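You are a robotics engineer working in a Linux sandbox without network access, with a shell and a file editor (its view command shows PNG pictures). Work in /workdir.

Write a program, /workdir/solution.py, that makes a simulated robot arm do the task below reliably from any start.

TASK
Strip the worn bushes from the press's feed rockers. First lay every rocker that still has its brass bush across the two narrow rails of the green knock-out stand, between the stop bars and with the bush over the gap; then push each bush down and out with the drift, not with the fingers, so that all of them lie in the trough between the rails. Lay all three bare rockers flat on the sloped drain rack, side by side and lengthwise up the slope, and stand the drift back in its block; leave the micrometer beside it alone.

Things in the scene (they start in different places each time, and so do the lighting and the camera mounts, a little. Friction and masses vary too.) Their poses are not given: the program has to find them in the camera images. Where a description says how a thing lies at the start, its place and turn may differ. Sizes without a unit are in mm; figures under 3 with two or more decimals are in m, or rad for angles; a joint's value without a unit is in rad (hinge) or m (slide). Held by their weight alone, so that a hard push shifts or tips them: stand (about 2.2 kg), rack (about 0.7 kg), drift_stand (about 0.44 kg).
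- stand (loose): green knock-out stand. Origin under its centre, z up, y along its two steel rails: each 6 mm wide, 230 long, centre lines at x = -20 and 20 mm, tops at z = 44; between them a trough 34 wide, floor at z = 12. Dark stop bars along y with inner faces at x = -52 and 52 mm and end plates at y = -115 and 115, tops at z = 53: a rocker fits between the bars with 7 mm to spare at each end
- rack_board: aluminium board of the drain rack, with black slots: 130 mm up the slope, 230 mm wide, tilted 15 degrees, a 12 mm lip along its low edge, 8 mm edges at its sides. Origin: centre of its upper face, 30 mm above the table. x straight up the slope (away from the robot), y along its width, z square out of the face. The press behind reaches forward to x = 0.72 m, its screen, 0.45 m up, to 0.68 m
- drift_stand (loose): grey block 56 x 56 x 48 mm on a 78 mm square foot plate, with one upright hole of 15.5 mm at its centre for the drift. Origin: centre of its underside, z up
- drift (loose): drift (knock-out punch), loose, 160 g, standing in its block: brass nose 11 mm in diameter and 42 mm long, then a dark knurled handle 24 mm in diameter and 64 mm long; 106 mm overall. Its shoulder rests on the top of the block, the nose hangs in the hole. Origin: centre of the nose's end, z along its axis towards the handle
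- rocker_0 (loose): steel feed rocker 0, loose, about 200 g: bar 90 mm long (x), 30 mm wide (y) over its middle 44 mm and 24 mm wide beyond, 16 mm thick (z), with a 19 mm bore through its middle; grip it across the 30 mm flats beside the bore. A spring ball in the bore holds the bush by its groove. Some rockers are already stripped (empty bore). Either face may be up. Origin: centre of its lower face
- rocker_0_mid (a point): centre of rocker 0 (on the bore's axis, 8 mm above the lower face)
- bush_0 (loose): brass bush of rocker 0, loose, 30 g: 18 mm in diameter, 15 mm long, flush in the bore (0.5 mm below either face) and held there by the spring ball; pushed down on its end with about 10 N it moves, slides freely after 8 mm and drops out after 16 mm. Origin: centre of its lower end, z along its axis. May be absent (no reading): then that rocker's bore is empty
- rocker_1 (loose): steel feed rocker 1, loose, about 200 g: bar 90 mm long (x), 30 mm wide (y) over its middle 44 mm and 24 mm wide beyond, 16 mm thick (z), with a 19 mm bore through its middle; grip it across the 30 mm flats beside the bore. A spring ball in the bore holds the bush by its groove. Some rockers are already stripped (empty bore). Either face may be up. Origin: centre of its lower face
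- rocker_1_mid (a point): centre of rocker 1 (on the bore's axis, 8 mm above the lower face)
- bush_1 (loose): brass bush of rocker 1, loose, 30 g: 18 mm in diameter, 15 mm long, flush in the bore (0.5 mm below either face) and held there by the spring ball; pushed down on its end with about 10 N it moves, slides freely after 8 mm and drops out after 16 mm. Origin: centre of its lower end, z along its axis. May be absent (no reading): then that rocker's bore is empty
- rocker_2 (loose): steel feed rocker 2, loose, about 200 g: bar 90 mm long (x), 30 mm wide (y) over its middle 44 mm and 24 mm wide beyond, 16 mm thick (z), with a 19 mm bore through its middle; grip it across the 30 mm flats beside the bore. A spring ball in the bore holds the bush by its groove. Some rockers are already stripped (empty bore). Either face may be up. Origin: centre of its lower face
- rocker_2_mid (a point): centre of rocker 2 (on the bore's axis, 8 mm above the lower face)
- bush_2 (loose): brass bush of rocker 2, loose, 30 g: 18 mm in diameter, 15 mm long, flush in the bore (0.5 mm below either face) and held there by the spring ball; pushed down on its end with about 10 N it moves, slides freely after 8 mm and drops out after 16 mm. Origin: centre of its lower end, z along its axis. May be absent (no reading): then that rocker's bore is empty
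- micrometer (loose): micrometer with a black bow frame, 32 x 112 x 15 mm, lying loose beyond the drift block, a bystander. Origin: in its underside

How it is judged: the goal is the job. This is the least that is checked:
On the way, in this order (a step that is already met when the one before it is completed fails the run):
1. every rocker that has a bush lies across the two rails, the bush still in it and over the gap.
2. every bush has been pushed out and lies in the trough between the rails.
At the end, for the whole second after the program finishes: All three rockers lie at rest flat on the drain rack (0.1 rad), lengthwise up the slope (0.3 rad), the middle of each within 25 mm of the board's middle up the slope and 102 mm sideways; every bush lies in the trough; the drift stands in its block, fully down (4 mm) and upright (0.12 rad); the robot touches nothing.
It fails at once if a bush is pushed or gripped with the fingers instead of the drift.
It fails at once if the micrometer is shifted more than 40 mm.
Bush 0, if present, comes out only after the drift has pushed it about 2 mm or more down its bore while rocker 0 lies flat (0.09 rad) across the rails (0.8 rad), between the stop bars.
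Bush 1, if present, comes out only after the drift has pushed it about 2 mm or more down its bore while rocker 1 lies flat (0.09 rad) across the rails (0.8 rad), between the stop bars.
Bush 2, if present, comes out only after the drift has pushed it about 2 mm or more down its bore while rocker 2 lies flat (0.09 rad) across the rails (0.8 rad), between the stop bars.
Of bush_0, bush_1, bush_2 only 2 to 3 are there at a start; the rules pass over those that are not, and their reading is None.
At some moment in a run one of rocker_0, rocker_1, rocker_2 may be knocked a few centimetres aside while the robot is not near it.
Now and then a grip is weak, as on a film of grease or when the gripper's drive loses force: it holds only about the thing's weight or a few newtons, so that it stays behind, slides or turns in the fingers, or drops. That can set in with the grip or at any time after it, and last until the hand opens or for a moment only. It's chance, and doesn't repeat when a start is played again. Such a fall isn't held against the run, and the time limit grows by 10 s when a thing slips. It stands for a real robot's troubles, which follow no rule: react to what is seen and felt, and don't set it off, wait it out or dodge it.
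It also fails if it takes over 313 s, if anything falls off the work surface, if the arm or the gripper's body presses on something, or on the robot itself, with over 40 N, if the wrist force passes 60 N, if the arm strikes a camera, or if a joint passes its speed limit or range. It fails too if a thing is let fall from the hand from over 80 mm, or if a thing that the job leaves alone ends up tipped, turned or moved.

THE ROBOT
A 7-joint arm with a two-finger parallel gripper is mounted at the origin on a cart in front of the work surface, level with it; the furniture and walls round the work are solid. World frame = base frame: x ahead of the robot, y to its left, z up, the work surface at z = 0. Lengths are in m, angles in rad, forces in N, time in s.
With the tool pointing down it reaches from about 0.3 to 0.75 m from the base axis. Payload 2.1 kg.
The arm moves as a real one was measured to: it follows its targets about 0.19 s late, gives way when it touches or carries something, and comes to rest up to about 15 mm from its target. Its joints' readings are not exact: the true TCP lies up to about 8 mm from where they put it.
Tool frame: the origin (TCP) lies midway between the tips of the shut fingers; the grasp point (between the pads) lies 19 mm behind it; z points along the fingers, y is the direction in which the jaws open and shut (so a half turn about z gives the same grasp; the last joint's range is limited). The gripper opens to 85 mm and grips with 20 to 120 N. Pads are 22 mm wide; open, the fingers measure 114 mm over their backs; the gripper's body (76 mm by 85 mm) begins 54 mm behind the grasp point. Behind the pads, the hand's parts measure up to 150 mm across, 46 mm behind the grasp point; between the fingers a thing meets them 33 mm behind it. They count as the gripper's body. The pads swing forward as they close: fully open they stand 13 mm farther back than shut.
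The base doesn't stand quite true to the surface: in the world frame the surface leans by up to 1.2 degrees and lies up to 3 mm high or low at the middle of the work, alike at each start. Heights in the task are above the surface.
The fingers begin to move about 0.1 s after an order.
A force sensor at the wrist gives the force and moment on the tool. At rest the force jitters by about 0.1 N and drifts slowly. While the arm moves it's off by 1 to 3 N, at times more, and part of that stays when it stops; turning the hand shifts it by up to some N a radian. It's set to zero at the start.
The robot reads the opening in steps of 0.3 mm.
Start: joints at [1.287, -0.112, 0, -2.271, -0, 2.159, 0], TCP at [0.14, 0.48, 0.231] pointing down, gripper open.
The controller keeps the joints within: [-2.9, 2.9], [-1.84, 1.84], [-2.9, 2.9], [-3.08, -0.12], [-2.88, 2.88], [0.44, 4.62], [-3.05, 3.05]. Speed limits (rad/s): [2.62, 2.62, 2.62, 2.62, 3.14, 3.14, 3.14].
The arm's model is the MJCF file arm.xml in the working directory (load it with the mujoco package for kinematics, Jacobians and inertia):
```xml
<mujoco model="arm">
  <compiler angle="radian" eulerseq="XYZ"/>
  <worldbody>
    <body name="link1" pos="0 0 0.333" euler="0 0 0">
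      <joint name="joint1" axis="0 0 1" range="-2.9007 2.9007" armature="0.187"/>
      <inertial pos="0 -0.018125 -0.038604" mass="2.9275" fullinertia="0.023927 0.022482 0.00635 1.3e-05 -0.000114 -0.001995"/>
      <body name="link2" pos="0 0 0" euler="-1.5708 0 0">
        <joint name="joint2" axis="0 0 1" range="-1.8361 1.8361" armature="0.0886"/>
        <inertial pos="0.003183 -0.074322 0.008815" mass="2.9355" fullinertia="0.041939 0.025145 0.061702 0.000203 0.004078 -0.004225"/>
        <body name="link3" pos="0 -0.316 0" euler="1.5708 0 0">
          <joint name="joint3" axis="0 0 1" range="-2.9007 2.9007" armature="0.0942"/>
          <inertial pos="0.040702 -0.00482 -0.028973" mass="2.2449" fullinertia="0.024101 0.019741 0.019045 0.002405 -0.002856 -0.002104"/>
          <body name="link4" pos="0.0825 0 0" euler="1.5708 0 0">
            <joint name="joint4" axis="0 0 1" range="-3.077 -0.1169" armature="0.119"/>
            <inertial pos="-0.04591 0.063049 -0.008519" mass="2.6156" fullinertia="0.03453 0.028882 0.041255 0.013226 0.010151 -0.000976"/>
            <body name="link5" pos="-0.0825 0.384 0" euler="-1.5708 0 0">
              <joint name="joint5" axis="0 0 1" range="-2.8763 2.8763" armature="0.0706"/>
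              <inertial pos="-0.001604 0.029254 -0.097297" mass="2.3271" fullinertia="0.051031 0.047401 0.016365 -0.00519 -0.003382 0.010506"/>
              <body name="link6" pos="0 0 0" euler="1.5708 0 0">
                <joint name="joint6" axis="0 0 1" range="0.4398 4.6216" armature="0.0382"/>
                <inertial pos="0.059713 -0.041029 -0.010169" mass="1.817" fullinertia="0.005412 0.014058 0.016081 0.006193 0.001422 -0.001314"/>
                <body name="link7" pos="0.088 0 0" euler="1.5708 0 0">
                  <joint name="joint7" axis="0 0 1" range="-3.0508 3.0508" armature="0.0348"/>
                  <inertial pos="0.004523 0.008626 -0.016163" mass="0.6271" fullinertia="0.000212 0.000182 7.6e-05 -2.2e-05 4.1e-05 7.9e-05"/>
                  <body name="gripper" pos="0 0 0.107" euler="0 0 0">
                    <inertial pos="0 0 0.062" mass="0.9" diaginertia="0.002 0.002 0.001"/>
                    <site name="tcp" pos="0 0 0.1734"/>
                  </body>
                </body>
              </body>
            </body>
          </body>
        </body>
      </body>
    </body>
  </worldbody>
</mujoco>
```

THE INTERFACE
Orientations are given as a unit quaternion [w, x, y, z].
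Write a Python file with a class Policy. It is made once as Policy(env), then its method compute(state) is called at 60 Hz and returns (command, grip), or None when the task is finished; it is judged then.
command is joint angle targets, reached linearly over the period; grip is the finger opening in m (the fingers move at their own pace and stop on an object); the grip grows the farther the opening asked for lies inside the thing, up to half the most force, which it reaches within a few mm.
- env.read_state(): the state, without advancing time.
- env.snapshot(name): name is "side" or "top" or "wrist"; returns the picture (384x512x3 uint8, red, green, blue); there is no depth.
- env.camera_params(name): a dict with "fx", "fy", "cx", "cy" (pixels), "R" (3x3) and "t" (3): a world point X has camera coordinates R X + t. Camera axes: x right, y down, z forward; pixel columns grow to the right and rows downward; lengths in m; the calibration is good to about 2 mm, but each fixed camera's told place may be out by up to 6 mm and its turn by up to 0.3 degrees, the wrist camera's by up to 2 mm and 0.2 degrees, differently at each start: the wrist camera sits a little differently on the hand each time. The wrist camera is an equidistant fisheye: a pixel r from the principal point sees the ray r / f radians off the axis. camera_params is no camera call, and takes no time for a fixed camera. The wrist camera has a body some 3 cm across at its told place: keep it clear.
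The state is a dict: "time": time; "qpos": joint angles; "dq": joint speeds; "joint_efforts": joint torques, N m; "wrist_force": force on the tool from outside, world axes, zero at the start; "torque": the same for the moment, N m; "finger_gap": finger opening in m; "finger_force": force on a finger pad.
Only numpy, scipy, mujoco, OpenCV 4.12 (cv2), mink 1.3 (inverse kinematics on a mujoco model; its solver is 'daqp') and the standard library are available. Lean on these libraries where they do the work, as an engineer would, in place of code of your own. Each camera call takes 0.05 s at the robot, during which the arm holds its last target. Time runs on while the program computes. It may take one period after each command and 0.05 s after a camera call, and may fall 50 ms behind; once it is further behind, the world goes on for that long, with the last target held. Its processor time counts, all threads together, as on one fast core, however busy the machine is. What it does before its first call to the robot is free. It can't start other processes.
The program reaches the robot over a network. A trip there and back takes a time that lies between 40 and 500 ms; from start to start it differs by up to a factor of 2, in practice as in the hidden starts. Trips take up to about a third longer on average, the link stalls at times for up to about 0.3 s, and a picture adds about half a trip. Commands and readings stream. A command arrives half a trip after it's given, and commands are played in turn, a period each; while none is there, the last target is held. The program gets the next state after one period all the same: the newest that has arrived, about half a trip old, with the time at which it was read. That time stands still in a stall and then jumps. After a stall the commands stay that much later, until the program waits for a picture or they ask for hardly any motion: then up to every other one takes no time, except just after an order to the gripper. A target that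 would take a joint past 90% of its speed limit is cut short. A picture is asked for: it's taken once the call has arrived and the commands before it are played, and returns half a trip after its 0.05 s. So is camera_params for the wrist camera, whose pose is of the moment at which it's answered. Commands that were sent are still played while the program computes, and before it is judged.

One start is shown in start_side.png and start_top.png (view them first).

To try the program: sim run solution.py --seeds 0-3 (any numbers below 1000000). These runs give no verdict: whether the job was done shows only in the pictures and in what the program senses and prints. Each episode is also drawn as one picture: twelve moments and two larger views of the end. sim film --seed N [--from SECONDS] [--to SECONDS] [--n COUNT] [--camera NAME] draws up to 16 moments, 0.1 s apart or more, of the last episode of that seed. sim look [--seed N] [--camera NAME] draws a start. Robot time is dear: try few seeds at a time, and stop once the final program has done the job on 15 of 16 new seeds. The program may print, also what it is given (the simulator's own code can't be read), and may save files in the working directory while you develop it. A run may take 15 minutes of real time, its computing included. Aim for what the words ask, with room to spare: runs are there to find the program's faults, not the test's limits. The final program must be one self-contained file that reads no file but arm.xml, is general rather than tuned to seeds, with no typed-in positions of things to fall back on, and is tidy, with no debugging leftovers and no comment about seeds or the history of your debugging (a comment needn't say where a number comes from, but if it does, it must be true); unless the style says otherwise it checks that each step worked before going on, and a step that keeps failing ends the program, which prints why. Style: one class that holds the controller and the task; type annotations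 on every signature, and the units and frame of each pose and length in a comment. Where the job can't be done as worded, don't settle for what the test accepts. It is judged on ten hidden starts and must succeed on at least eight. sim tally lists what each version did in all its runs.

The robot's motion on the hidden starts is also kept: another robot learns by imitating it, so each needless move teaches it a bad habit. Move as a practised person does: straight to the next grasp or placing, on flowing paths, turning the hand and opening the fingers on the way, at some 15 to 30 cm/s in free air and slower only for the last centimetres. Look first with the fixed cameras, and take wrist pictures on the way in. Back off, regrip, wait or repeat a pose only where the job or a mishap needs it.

View /workdir/start_side.png

View /workdir/start_top.png

```bash
cd /workdir; ls -la; sim --help; sim run --help; sim look --help; sim film --help; nproc; python -V
```

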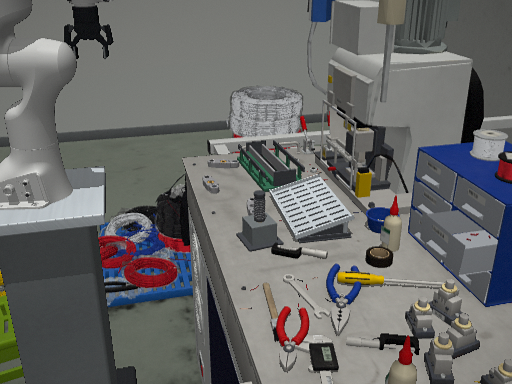

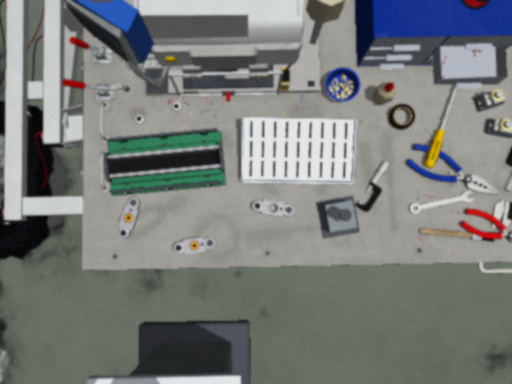

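```text
total 616
drwxr-xr-x  3 agent agent   4096 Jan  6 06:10 .
drwxr-xr-x 23 root  root    4096 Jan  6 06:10 ..
-rw-r--r--  1 agent agent   2521 Jan  1  1970 arm.xml
drwxr-xr-x  2 agent agent   4096 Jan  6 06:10 pics
-rw-r--r--  1 agent agent 310857 Jan  1  1970 start_side.png
-rw-r--r--  1 agent agent 301849 Jan  1  1970 start_top.png
usage: sim [-h] {run,look,film,tally} ...

positional arguments:
  {run,look,film,tally}

options:
  -h, --help            show this help message and exit
usage: sim run [-h] [--seeds SEEDS] [--film] program

positional arguments:
  program

options:
  -h, --help     show this help message and exit
  --seeds SEEDS
  --film
usage: sim look [-h] [--seed SEED] [--camera CAMERA]

options:
  -h, --help       show this help message and exit
  --seed SEED
  --camera CAMERA
usage: sim film [-h] [--seed SEED] [--from START] [--to STOP] [--n N]
                [--camera CAMERA]

options:
  -h, --help       show this help message and exit
  --seed SEED
  --from START
  --to STOP
  --n N
  --camera CAMERA
4
Python 3.13.15
```

```bash
cd /workdir; ls -la pics; cat arm.xml | head -5; for s in 0 1 2; do sim look --seed $s; done; sim look --seed 0 --camera wrist; ls -la pics; sim tally
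```

```text
total 8
drwxr-xr-x 2 agent agent 4096 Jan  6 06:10 .
drwxr-xr-x 3 agent agent 4096 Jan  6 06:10 ..
<mujoco model="arm">
  <compiler angle="radian" eulerseq="XYZ"/>
  <worldbody>
    <body name="link1" pos="0 0 0.333" euler="0 0 0">
      <joint name="joint1" axis="0 0 1" range="-2.9007 2.9007" armature="0.187"/>
picture: /workdir/pics/look_1.png
picture: /workdir/pics/look_2.png
picture: /workdir/pics/look_3.png
picture: /workdir/pics/look_4.png
total 1152
drwxr-xr-x 2 agent agent   4096 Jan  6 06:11 .
drwxr-xr-x 3 agent agent   4096 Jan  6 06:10 ..
-rw-r--r-- 1 agent agent 303509 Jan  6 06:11 look_1.png
-rw-r--r-- 1 agent agent 309226 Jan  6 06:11 look_2.png
-rw-r--r-- 1 agent agent 309679 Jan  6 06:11 look_3.png
-rw-r--r-- 1 agent agent 241018 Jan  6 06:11 look_4.png
no runs yet
```

View /workdir/pics/look_1.png

View /workdir/pics/look_4.png

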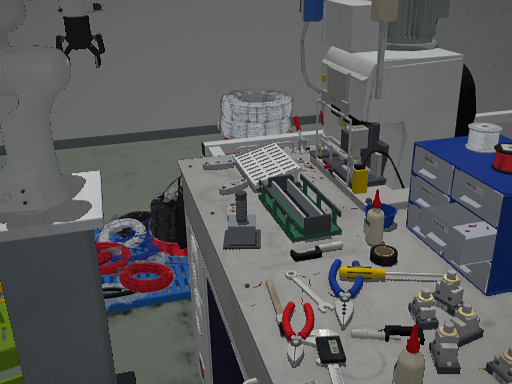

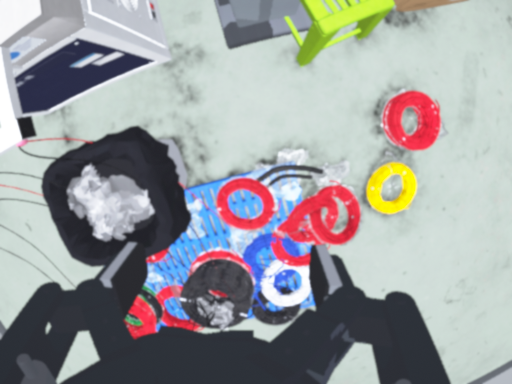

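```bash
cd /workdir; mkdir -p dev data; cat > dev/probe0.py <<'E'
import numpy as np, pickle, time, os
class Policy:
    def __init__(s, env):
        s.env=env
    def compute(s, st):
        e=s.env; d={}
        print(st)
        for c in ['top','side','wrist']:
            t0=e.read_state()['time']
            d[c]=e.snapshot(c); t1=e.read_state()['time']; d[c+'_p']=e.camera_params(c)
            print(c,t0,t1,e.read_state()['time'],d[c+'_p'])
        d['st']=st
        n=len([f for f in os.listdir('/workdir/data') if f.startswith('start')])
        pickle.dump(d,open(f'/workdir/data/start{n}_{os.getpid()}.pkl','wb'))
        return None
E
time sim run dev/probe0.py --seeds 0-3; ls data
```

```bash
cd /workdir; mkdir -p looks; for s in $(seq 0 11); do f=$(sim look --seed $s --camera top | awk '{print $2}'); cp $f looks/top$s.png; done; python -c "
import cv2,numpy as np
ims=[cv2.imread(f'looks/top{s}.png')[60:300,50:450] for s in range(12)]
cv2.imwrite('m.png',np.vstack([np.hstack(ims[i*3:i*3+3]) for i in range(4)]))"
```

```text
seed 0: ran (1.86 s)
  peaks (forces smoothed over 0.04 s; joint_speed as a share of its limit): {'wrist_N': 0.04, 'joint_speed': 0.0}
  printed:
    {'time': 0.0, 'qpos': array([ 1.28699881e+00, -1.09630938e-01,  2.47025800e-06, -2.27164052e+00,
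           -4.21535326e-08,  2.15896411e+00,  2.32831673e-06]), 'dq': array([-0.00203648, -0.00070046, -0.00163962, -0.00013509,  0.0009481 ,
            0.00315233,  0.00049841]), 'joint_efforts': array([ -0.41905234, -27.05964665,  -0.51890503,  23.16781472,
             0.65443799,   2.47784363,   0.10583802]), 'wrist_force': array([0., 0., 0.]), 'torque': array([-0.00135708, -0.00087781, -0.00204127]), 'finger_force': 0.0, 'finger_gap': 0.08533}
    top 0.0 0.1167 0.1167 {'fx': 645.6825207741747, 'fy': 645.6825207741747, 'cx': 250.18960579200547, 'cy': 188.1388315630131, 'R': array([[ 0.00270414, -0.99999348,  0.00239457],
           [-0.99723797, -0.00287441, -0.07421699],
           [ 0.07422339, -0.00218726, -0.99723924]]), 't': array([-0.1828467 ,  0.53510856,  1.32674727])}
    side 0.1167 0.2667 0.2667 {'fx': 546.585433979043, 'fy': 546.585433979043, 'cx': 257.53659132251397, 'cy': 183.70737747844726, 'R': array([[ 0.96095508, -0.27436272, -0.03592269],
           [-0.14038528, -0.37153794, -0.91774263],
           [ 0.23844772,  0.88695246, -0.39554776]]), 't': array([-0.55058489,  0.04516863,  1.39158457])}
    wrist 0.2667 0.45 0.5167 {'fx': 297.3186396354542, 'fy': 297.3186396354542, 'cx': 259.8015534286577, 'cy': 188.33440732577742, 'R': array([[-9.60152505e-01,  2.79476548e-01,  1.61009291e-04],
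           [ 2.66325766e-01,  9.14797537e-01,  3.03670961e-01],
           [ 8.47216212e-02,  2.91613315e-01, -9.52776953e-01]]), 't': array([-0.01712018, -0.51444465,  0.22698677])}
seed 1: ran (1.88 s)
  peaks (forces smoothed over 0.04 s; joint_speed as a share of its limit): {'wrist_N': 0.04, 'joint_speed': 0.0}
  printed:
    {'time': 0.0, 'qpos': array([ 1.28700035e+00, -1.09629522e-01,  3.14635185e-07, -2.27164206e+00,
            3.94489104e-07,  2.15896820e+00, -7.26881876e-07]), 'dq': array([-1.75442682e-03,  1.58506551e-05,  2.04029469e-03,  1.53351686e-03,
            1.19021222e-03,  1.68825908e-03,  1.05100373e-03]), 'joint_efforts': array([ -0.41464888, -27.02688068,  -0.50315323,  23.20681896,
             0.6836255 ,   2.49042806,   0.10532499]), 'wrist_force': array([0., 0., 0.]), 'torque': array([ 0.00201434, -0.00460872,  0.00136354]), 'finger_force': 0.0, 'finger_gap': 0.08533}
    top 0.0 0.125 0.125 {'fx': 645.6825207741747, 'fy': 645.6825207741747, 'cx': 250.18960579200547, 'cy': 188.1388315630131, 'R': array([[-0.01919356, -0.99979569,  0.00633843],
           [-0.99858222,  0.01885467, -0.04978004],
           [ 0.04965036, -0.0072849 , -0.99874009]]), 't': array([-0.18931707,  0.50594529,  1.3340593 ])}
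    side 0.125 0.2917 0.2917 {'fx': 546.585433979043, 'fy': 546.585433979043, 'cx': 257.53659132251397, 'cy': 183.70737747844726, 'R': array([[ 0.9652565 , -0.26016057, -0.02442083],
           [-0.13233856, -0.4061331 , -0.90418052],
           [ 0.22531401,  0.87599794, -0.42645189]]), 't': array([-0.55405024,  0.01356617,  1.39829838])}
    wrist 0.2917 0.45 0.55 {'fx': 297.3186396354542, 'fy': 297.3186396354542, 'cx': 259.8015534286577, 'cy': 188.33440732577742, 'R': array([[-9.60152518e-01,  2.79476503e-01,  1.61176062e-04],
           [ 2.66325744e-01,  9.14797440e-01,  3.03671273e-01],
           [ 8.47215418e-02,  2.91613662e-01, -9.52776853e-01]]), 't': array([-0.01711973, -0.51444527,  0.22698883])}
seed 2: ran (1.82 s)
  peaks (forces smoothed over 0.04 s; joint_speed as a share of its limit): {'wrist_N': 0.04, 'joint_speed': 0.0}
  printed:
    {'time': 0.0, 'qpos': array([ 1.28700243e+00, -1.09629469e-01,  1.30877003e-06, -2.27164067e+00,
           -1.28720073e-06,  2.15896944e+00,  3.03237938e-07]), 'dq': array([ 0.00109468,  0.00078542,  0.00111368, -0.00154124,  0.00095211,
            0.0007041 ,  0.00045478]), 'joint_efforts': array([ -0.41964345, -27.05695612,  -0.55212458,  23.16745732,
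             0.66341458,   2.48006741,   0.07039644]), 'wrist_force': array([0., 0., 0.]), 'torque': array([ 0.00050731,  0.00264664, -0.00144146]), 'finger_force': 0.0, 'finger_gap': 0.08533}
    top 0.0 0.2 0.2 {'fx': 645.6825207741747, 'fy': 645.6825207741747, 'cx': 250.18960579200547, 'cy': 188.1388315630131, 'R': array([[-0.02943663, -0.99955769, -0.00423264],
           [-0.99702216,  0.02966338, -0.0711821 ],
           [ 0.07127617,  0.00212468, -0.99745436]]), 't': array([-0.17821707,  0.52543301,  1.35464482])}
    side 0.2 0.3333 0.3333 {'fx': 546.585433979043, 'fy': 546.585433979043, 'cx': 257.53659132251397, 'cy': 183.70737747844726, 'R': array([[ 0.96444693, -0.26249879, -0.0306025 ],
           [-0.13016579, -0.37105203, -0.91944399],
           [ 0.22999781,  0.89073833, -0.39202836]]), 't': array([-0.55968686,  0.06419293,  1.39827479])}
    wrist 0.3333 0.4417 0.4917 {'fx': 297.3186396354542, 'fy': 297.3186396354542, 'cx': 259.8015534286577, 'cy': 188.33440732577742, 'R': array([[-9.60152502e-01,  2.79476558e-01,  1.61163282e-04],
           [ 2.66325798e-01,  9.14797444e-01,  3.03671214e-01],
           [ 8.47215539e-02,  2.91613598e-01, -9.52776872e-01]]), 't': array([-0.01711904, -0.51444869,  0.22699055])}
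seed 3: ran (1.72 s)
  peaks (forces smoothed over 0.04 s; joint_speed as a share of its limit): {'wrist_N': 0.04, 'joint_speed': 0.0}
  printed:
    {'time': 0.0, 'qpos': array([ 1.28700093e+00, -1.09629747e-01, -2.35070814e-07, -2.27164084e+00,
            2.47484389e-06,  2.15896739e+00,  7.90642669e-07]), 'dq': array([ 8.78744177e-05,  1.16609066e-03, -4.22855543e-04, -1.09215840e-03,
            1.76420818e-05, -9.49396390e-04,  2.03250480e-04]), 'joint_efforts': array([ -0.38637745, -27.04296392,  -0.53501782,  23.13753371,
             0.66256272,   2.4990856 ,   0.11216339]), 'wrist_force': array([0., 0., 0.]), 'torque': array([-0.00134063, -0.00186372, -0.00284995]), 'finger_force': 0.0, 'finger_gap': 0.08533}
    top 0.0 0.1 0.1 {'fx': 645.6825207741747, 'fy': 645.6825207741747, 'cx': 250.18960579200547, 'cy': 188.1388315630131, 'R': array([[-0.01254064, -0.99991812, -0.00254785],
           [-0.99827542,  0.01266609, -0.05732153],
           [ 0.0573491 ,  0.00182461, -0.99835252]]), 't': array([-0.18801062,  0.5182303 ,  1.35553691])}
    side 0.1 0.2167 0.2167 {'fx': 546.585433979043, 'fy': 546.585433979043, 'cx': 257.53659132251397, 'cy': 183.70737747844726, 'R': array([[ 0.96552223, -0.25999535,  0.01300895],
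           [-0.09501305, -0.39848594, -0.91223981],
           [ 0.24236199,  0.8795518 , -0.40944998]]), 't': array([-0.56053997,  0.00856502,  1.39699497])}
    wrist 0.2167 0.35 0.4 {'fx': 297.3186396354542, 'fy': 297.3186396354542, 'cx': 259.8015534286577, 'cy': 188.33440732577742, 'R': array([[-9.60152455e-01,  2.79476721e-01,  1.61266774e-04],
           [ 2.66325998e-01,  9.14797441e-01,  3.03671048e-01],
           [ 8.47214623e-02,  2.91613452e-01, -9.52776925e-01]]), 't': array([-0.01711997, -0.51444588,  0.22698786])}
4 run
start0_952.pkl
start1_951.pkl
start2_954.pkl
start3_957.pkl

real	0m23.232s
user	0m0.047s
sys	0m0.017s
```

View /workdir/m.png

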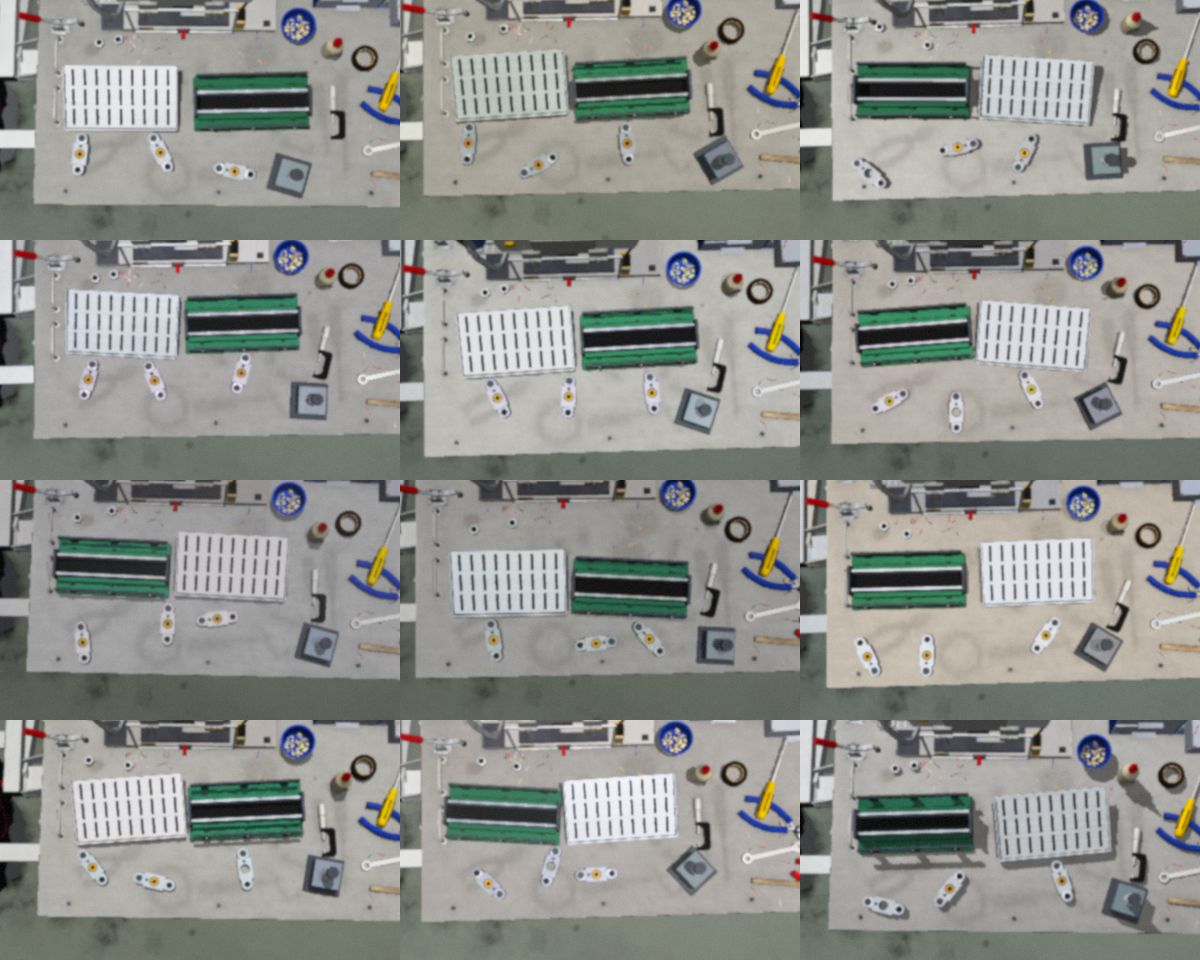

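```bash
cd /workdir; cat > dev/v.py <<'E'
import numpy as np, cv2, pickle, glob
def ortho(img,p,z,x0,x1,y0,y1,res,fish=False):
    xs=np.arange(x1,x0,-res); ys=np.arange(y1,y0,-res)
    X,Y=np.meshgrid(xs,ys,indexing='ij')
    P=np.stack([X,Y,np.full_like(X,z)],-1)@p['R'].T+p['t']
    if fish:
        r=np.hypot(P[...,0],P[...,1]); k=np.arctan2(r,P[...,2])/np.maximum(r,1e-9)
    else: k=1/P[...,2]
    u=P[...,0]*k*p['fx']+p['cx']; v=P[...,1]*k*p['fy']+p['cy']
    return cv2.remap(img,u.astype('f4'),v.astype('f4'),cv2.INTER_CUBIC)
E
python -c "
import sys; sys.path.insert(0,'dev')
from v import *
o=[]
for f in sorted(glob.glob('data/start*'))[:4]:
    d=pickle.load(open(f,'rb')); p=d['top_p']; print(-p['R'].T@p['t'], -d['side_p']['R'].T@d['side_p']['t'])
    o.append(ortho(d['top'],p,0.016,0.3,0.75,-0.5,0.3,0.001))
cv2.imwrite('m.png',np.vstack([np.hstack(o[:2]),np.hstack(o[2:])])[...,::-1])
"
```

View /workdir/m.png

```text
[ 0.43535778 -0.18909934  1.35876445] [ 0.2215397  -1.36353885  0.59504288]
[ 0.43564934 -0.17840544  1.36323642] [ 0.20360819 -1.36854746  0.57211283]
[ 0.42206835 -0.19660255  1.38784348] [ 0.22654385 -1.36859515  0.59005735]
[ 0.43723997 -0.1970325   1.38253041] [ 0.2034491  -1.37105419  0.58710496]
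```

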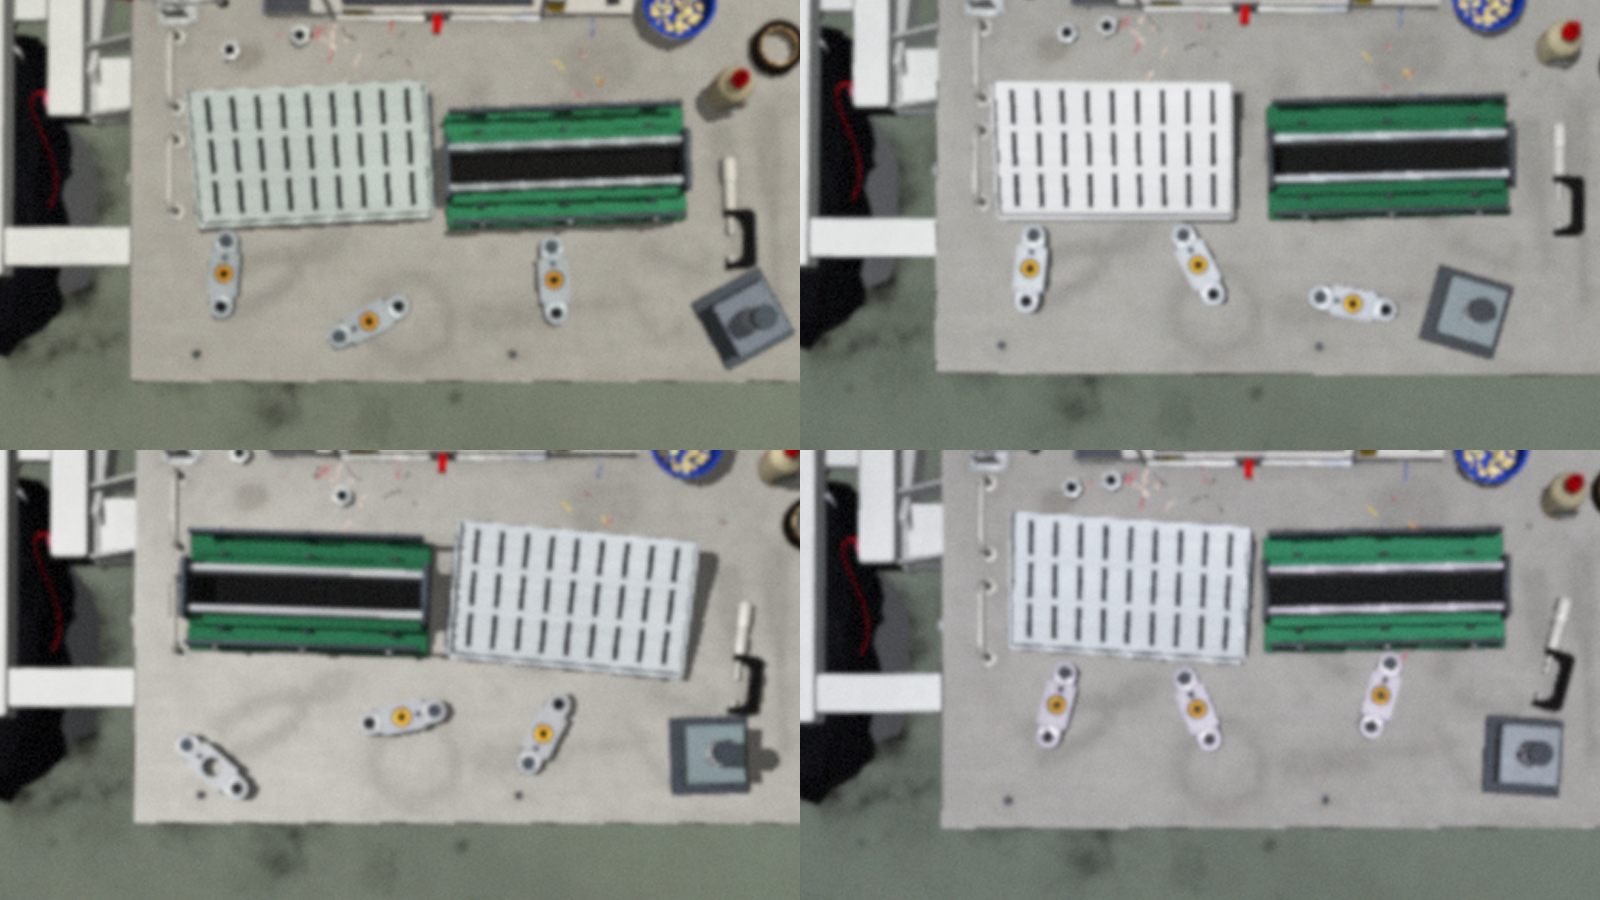

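```bash
cd /workdir; cat > dev/probe1.py <<'E'
import numpy as np, pickle, mujoco, os
from scipy.spatial.transform import Rotation as Rot, Slerp
class Policy:
    def __init__(s, env):
        s.env=env; s.m=mujoco.MjModel.from_xml_path('arm.xml'); s.d=mujoco.MjData(s.m)
        s.g=s.task(); s.log=[]; s.pics=[]; s.grip=0.085
    def fk(s,q):
        s.d.qpos[:]=q; mujoco.mj_kinematics(s.m,s.d); mujoco.mj_comPos(s.m,s.d)
        return s.d.site_xpos[0].copy(), s.d.site_xmat[0].reshape(3,3).copy()
    def ik(s,p,R,q):
        q=q.copy()
        for i in range(4):
            p0,R0=s.fk(q); J=np.zeros((6,7)); mujoco.mj_jacSite(s.m,s.d,J[:3],J[3:],0)
            e=np.r_[p-p0,Rot.from_matrix(R@R0.T).as_rotvec()]
            J=np.vstack([J,[0,0,0.1,0,0,0,0]]); e=np.r_[e,-0.1*q[2]]
            q+=np.linalg.solve(J,e)
        return q
    def down(s,yaw,pitch=0):
        return Rot.from_euler('ZYX',[yaw,-pitch,np.pi]).as_matrix()
    def move(s,p,R,T):
        p0,R0=s.fk(s.q); sl=Slerp([0,1],Rot.from_matrix([R0,R])); n=int(T*60)
        for i in range(1,n+1):
            u=i/n; u=u**3*(10-15*u+6*u*u)
            s.q=s.ik(p0+(np.array(p)-p0)*u,sl(u).as_matrix(),s.q); yield
    def wait(s,T):
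        for i in range(int(T*60)): yield
    def pic(s,n):
        a=s.env.read_state(); im=s.env.snapshot('wrist'); b=s.env.read_state(); p=s.env.camera_params('wrist'); 
        s.pics.append(dict(n=n,im=im,p=p,a=a,b=b,c=s.env.read_state(),grip=s.grip))
    def task(s):
        s.q=s.st['qpos'].copy(); print(s.fk(s.q))
        s.top=(s.env.snapshot('top'),s.env.camera_params('top'))
        s.grip=0.05
        for n,p,yaw,pi,T in [('r0',[0.482,0.07,0.12],0,0,2.5),('r0b',[0.482,0.07,0.05],0,0,0.7),('up',[0.5,0.03,0.12],0,0,0.8),('rack',[0.59,-0.015,0.12],0,0.26,1),('stand',[0.592,-0.29,0.13],0,0,1.6),('standb',[0.592,-0.29,0.08],0,0,0.7),('up',[0.55,-0.31,0.17],0,0,0.9),('drift',[0.44,-0.37,0.17],-0.3,0,1.0),('driftb',[0.44,-0.37,0.13],-0.3,0,0.7),('r2',[0.43,-0.253,0.14],1.0,0,1.5)]:
            yield from s.move(p,s.down(yaw,pi),T); yield from s.wait(0.7); s.pic(n)
            print(n,np.round((s.fk(s.st['qpos'])[0]-p)*1000,1),s.st['wrist_force'].round(1))
        for g in [0.085,0.03,0.0]:
            s.grip=g; yield from s.wait(1); s.pic(f'g{g}')
    def compute(s, st):
        s.st=st
        try: next(s.g)
        except StopIteration:
            pickle.dump((s.log,s.pics,s.top),open('/workdir/data/probe1.pkl','wb')); return None
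        s.log.append((st,s.q.copy(),s.grip))
        return s.q,s.grip
E
sim run dev/probe1.py --seeds 0; python -c "
import pickle,cv2,numpy as np
l,p,t=pickle.load(open('data/probe1.pkl','rb'))
ims=[x['im'] for x in p if x['n']!='up']+[p[2]['im']]
cv2.imwrite('m.png',np.vstack([np.hstack(ims[i*3:i*3+3]) for i in range(4)])[...,::-1])"
```

View /workdir/m.png

```text
seed 0: ran (26.21 s)
  peaks (forces smoothed over 0.04 s; joint_speed as a share of its limit): {'wrist_N': 1.33, 'joint_speed': 0.43}
  printed:
    (array([0.13982322, 0.47940681, 0.22992992]), array([[ 2.80001051e-01,  9.59999309e-01, -8.59447838e-04],
           [ 9.59994863e-01, -2.80002370e-01, -2.92168755e-03],
           [-3.04546546e-03, -6.98992538e-06, -9.99995363e-01]]))
    r0 [-6.7 -1.1 -2. ] [ 1.  -0.8 -0.1]
    r0b [-4.6 -1.1 -4.6] [ 0.6 -0.9 -0.3]
    up [ 3.   0.3 -4.1] [ 0.9 -0.7 -0. ]
    rack [-7.6  0.  -3.4] [ 0.6 -1.1  0.2]
    stand [-0.8  2.9 -3.6] [ 0.6 -0.7 -0.1]
    standb [-4.3  4.2 -4.7] [ 0.9 -0.8 -0. ]
    up [ 5.2  0.3 -5.1] [ 0.7 -1.1 -0.1]
    drift [ 1.1 -0.2 -5.3] [ 0.7 -1.1  0.1]
    driftb [-2.7  2.5 -3.1] [ 1.  -1.2  0. ]
    r2 [ 1.3  1.6 -5.3] [ 0.5 -0.3 -0.1]
seed 0 drawn, picture: /workdir/pics/film_5_0.png
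1 run
```

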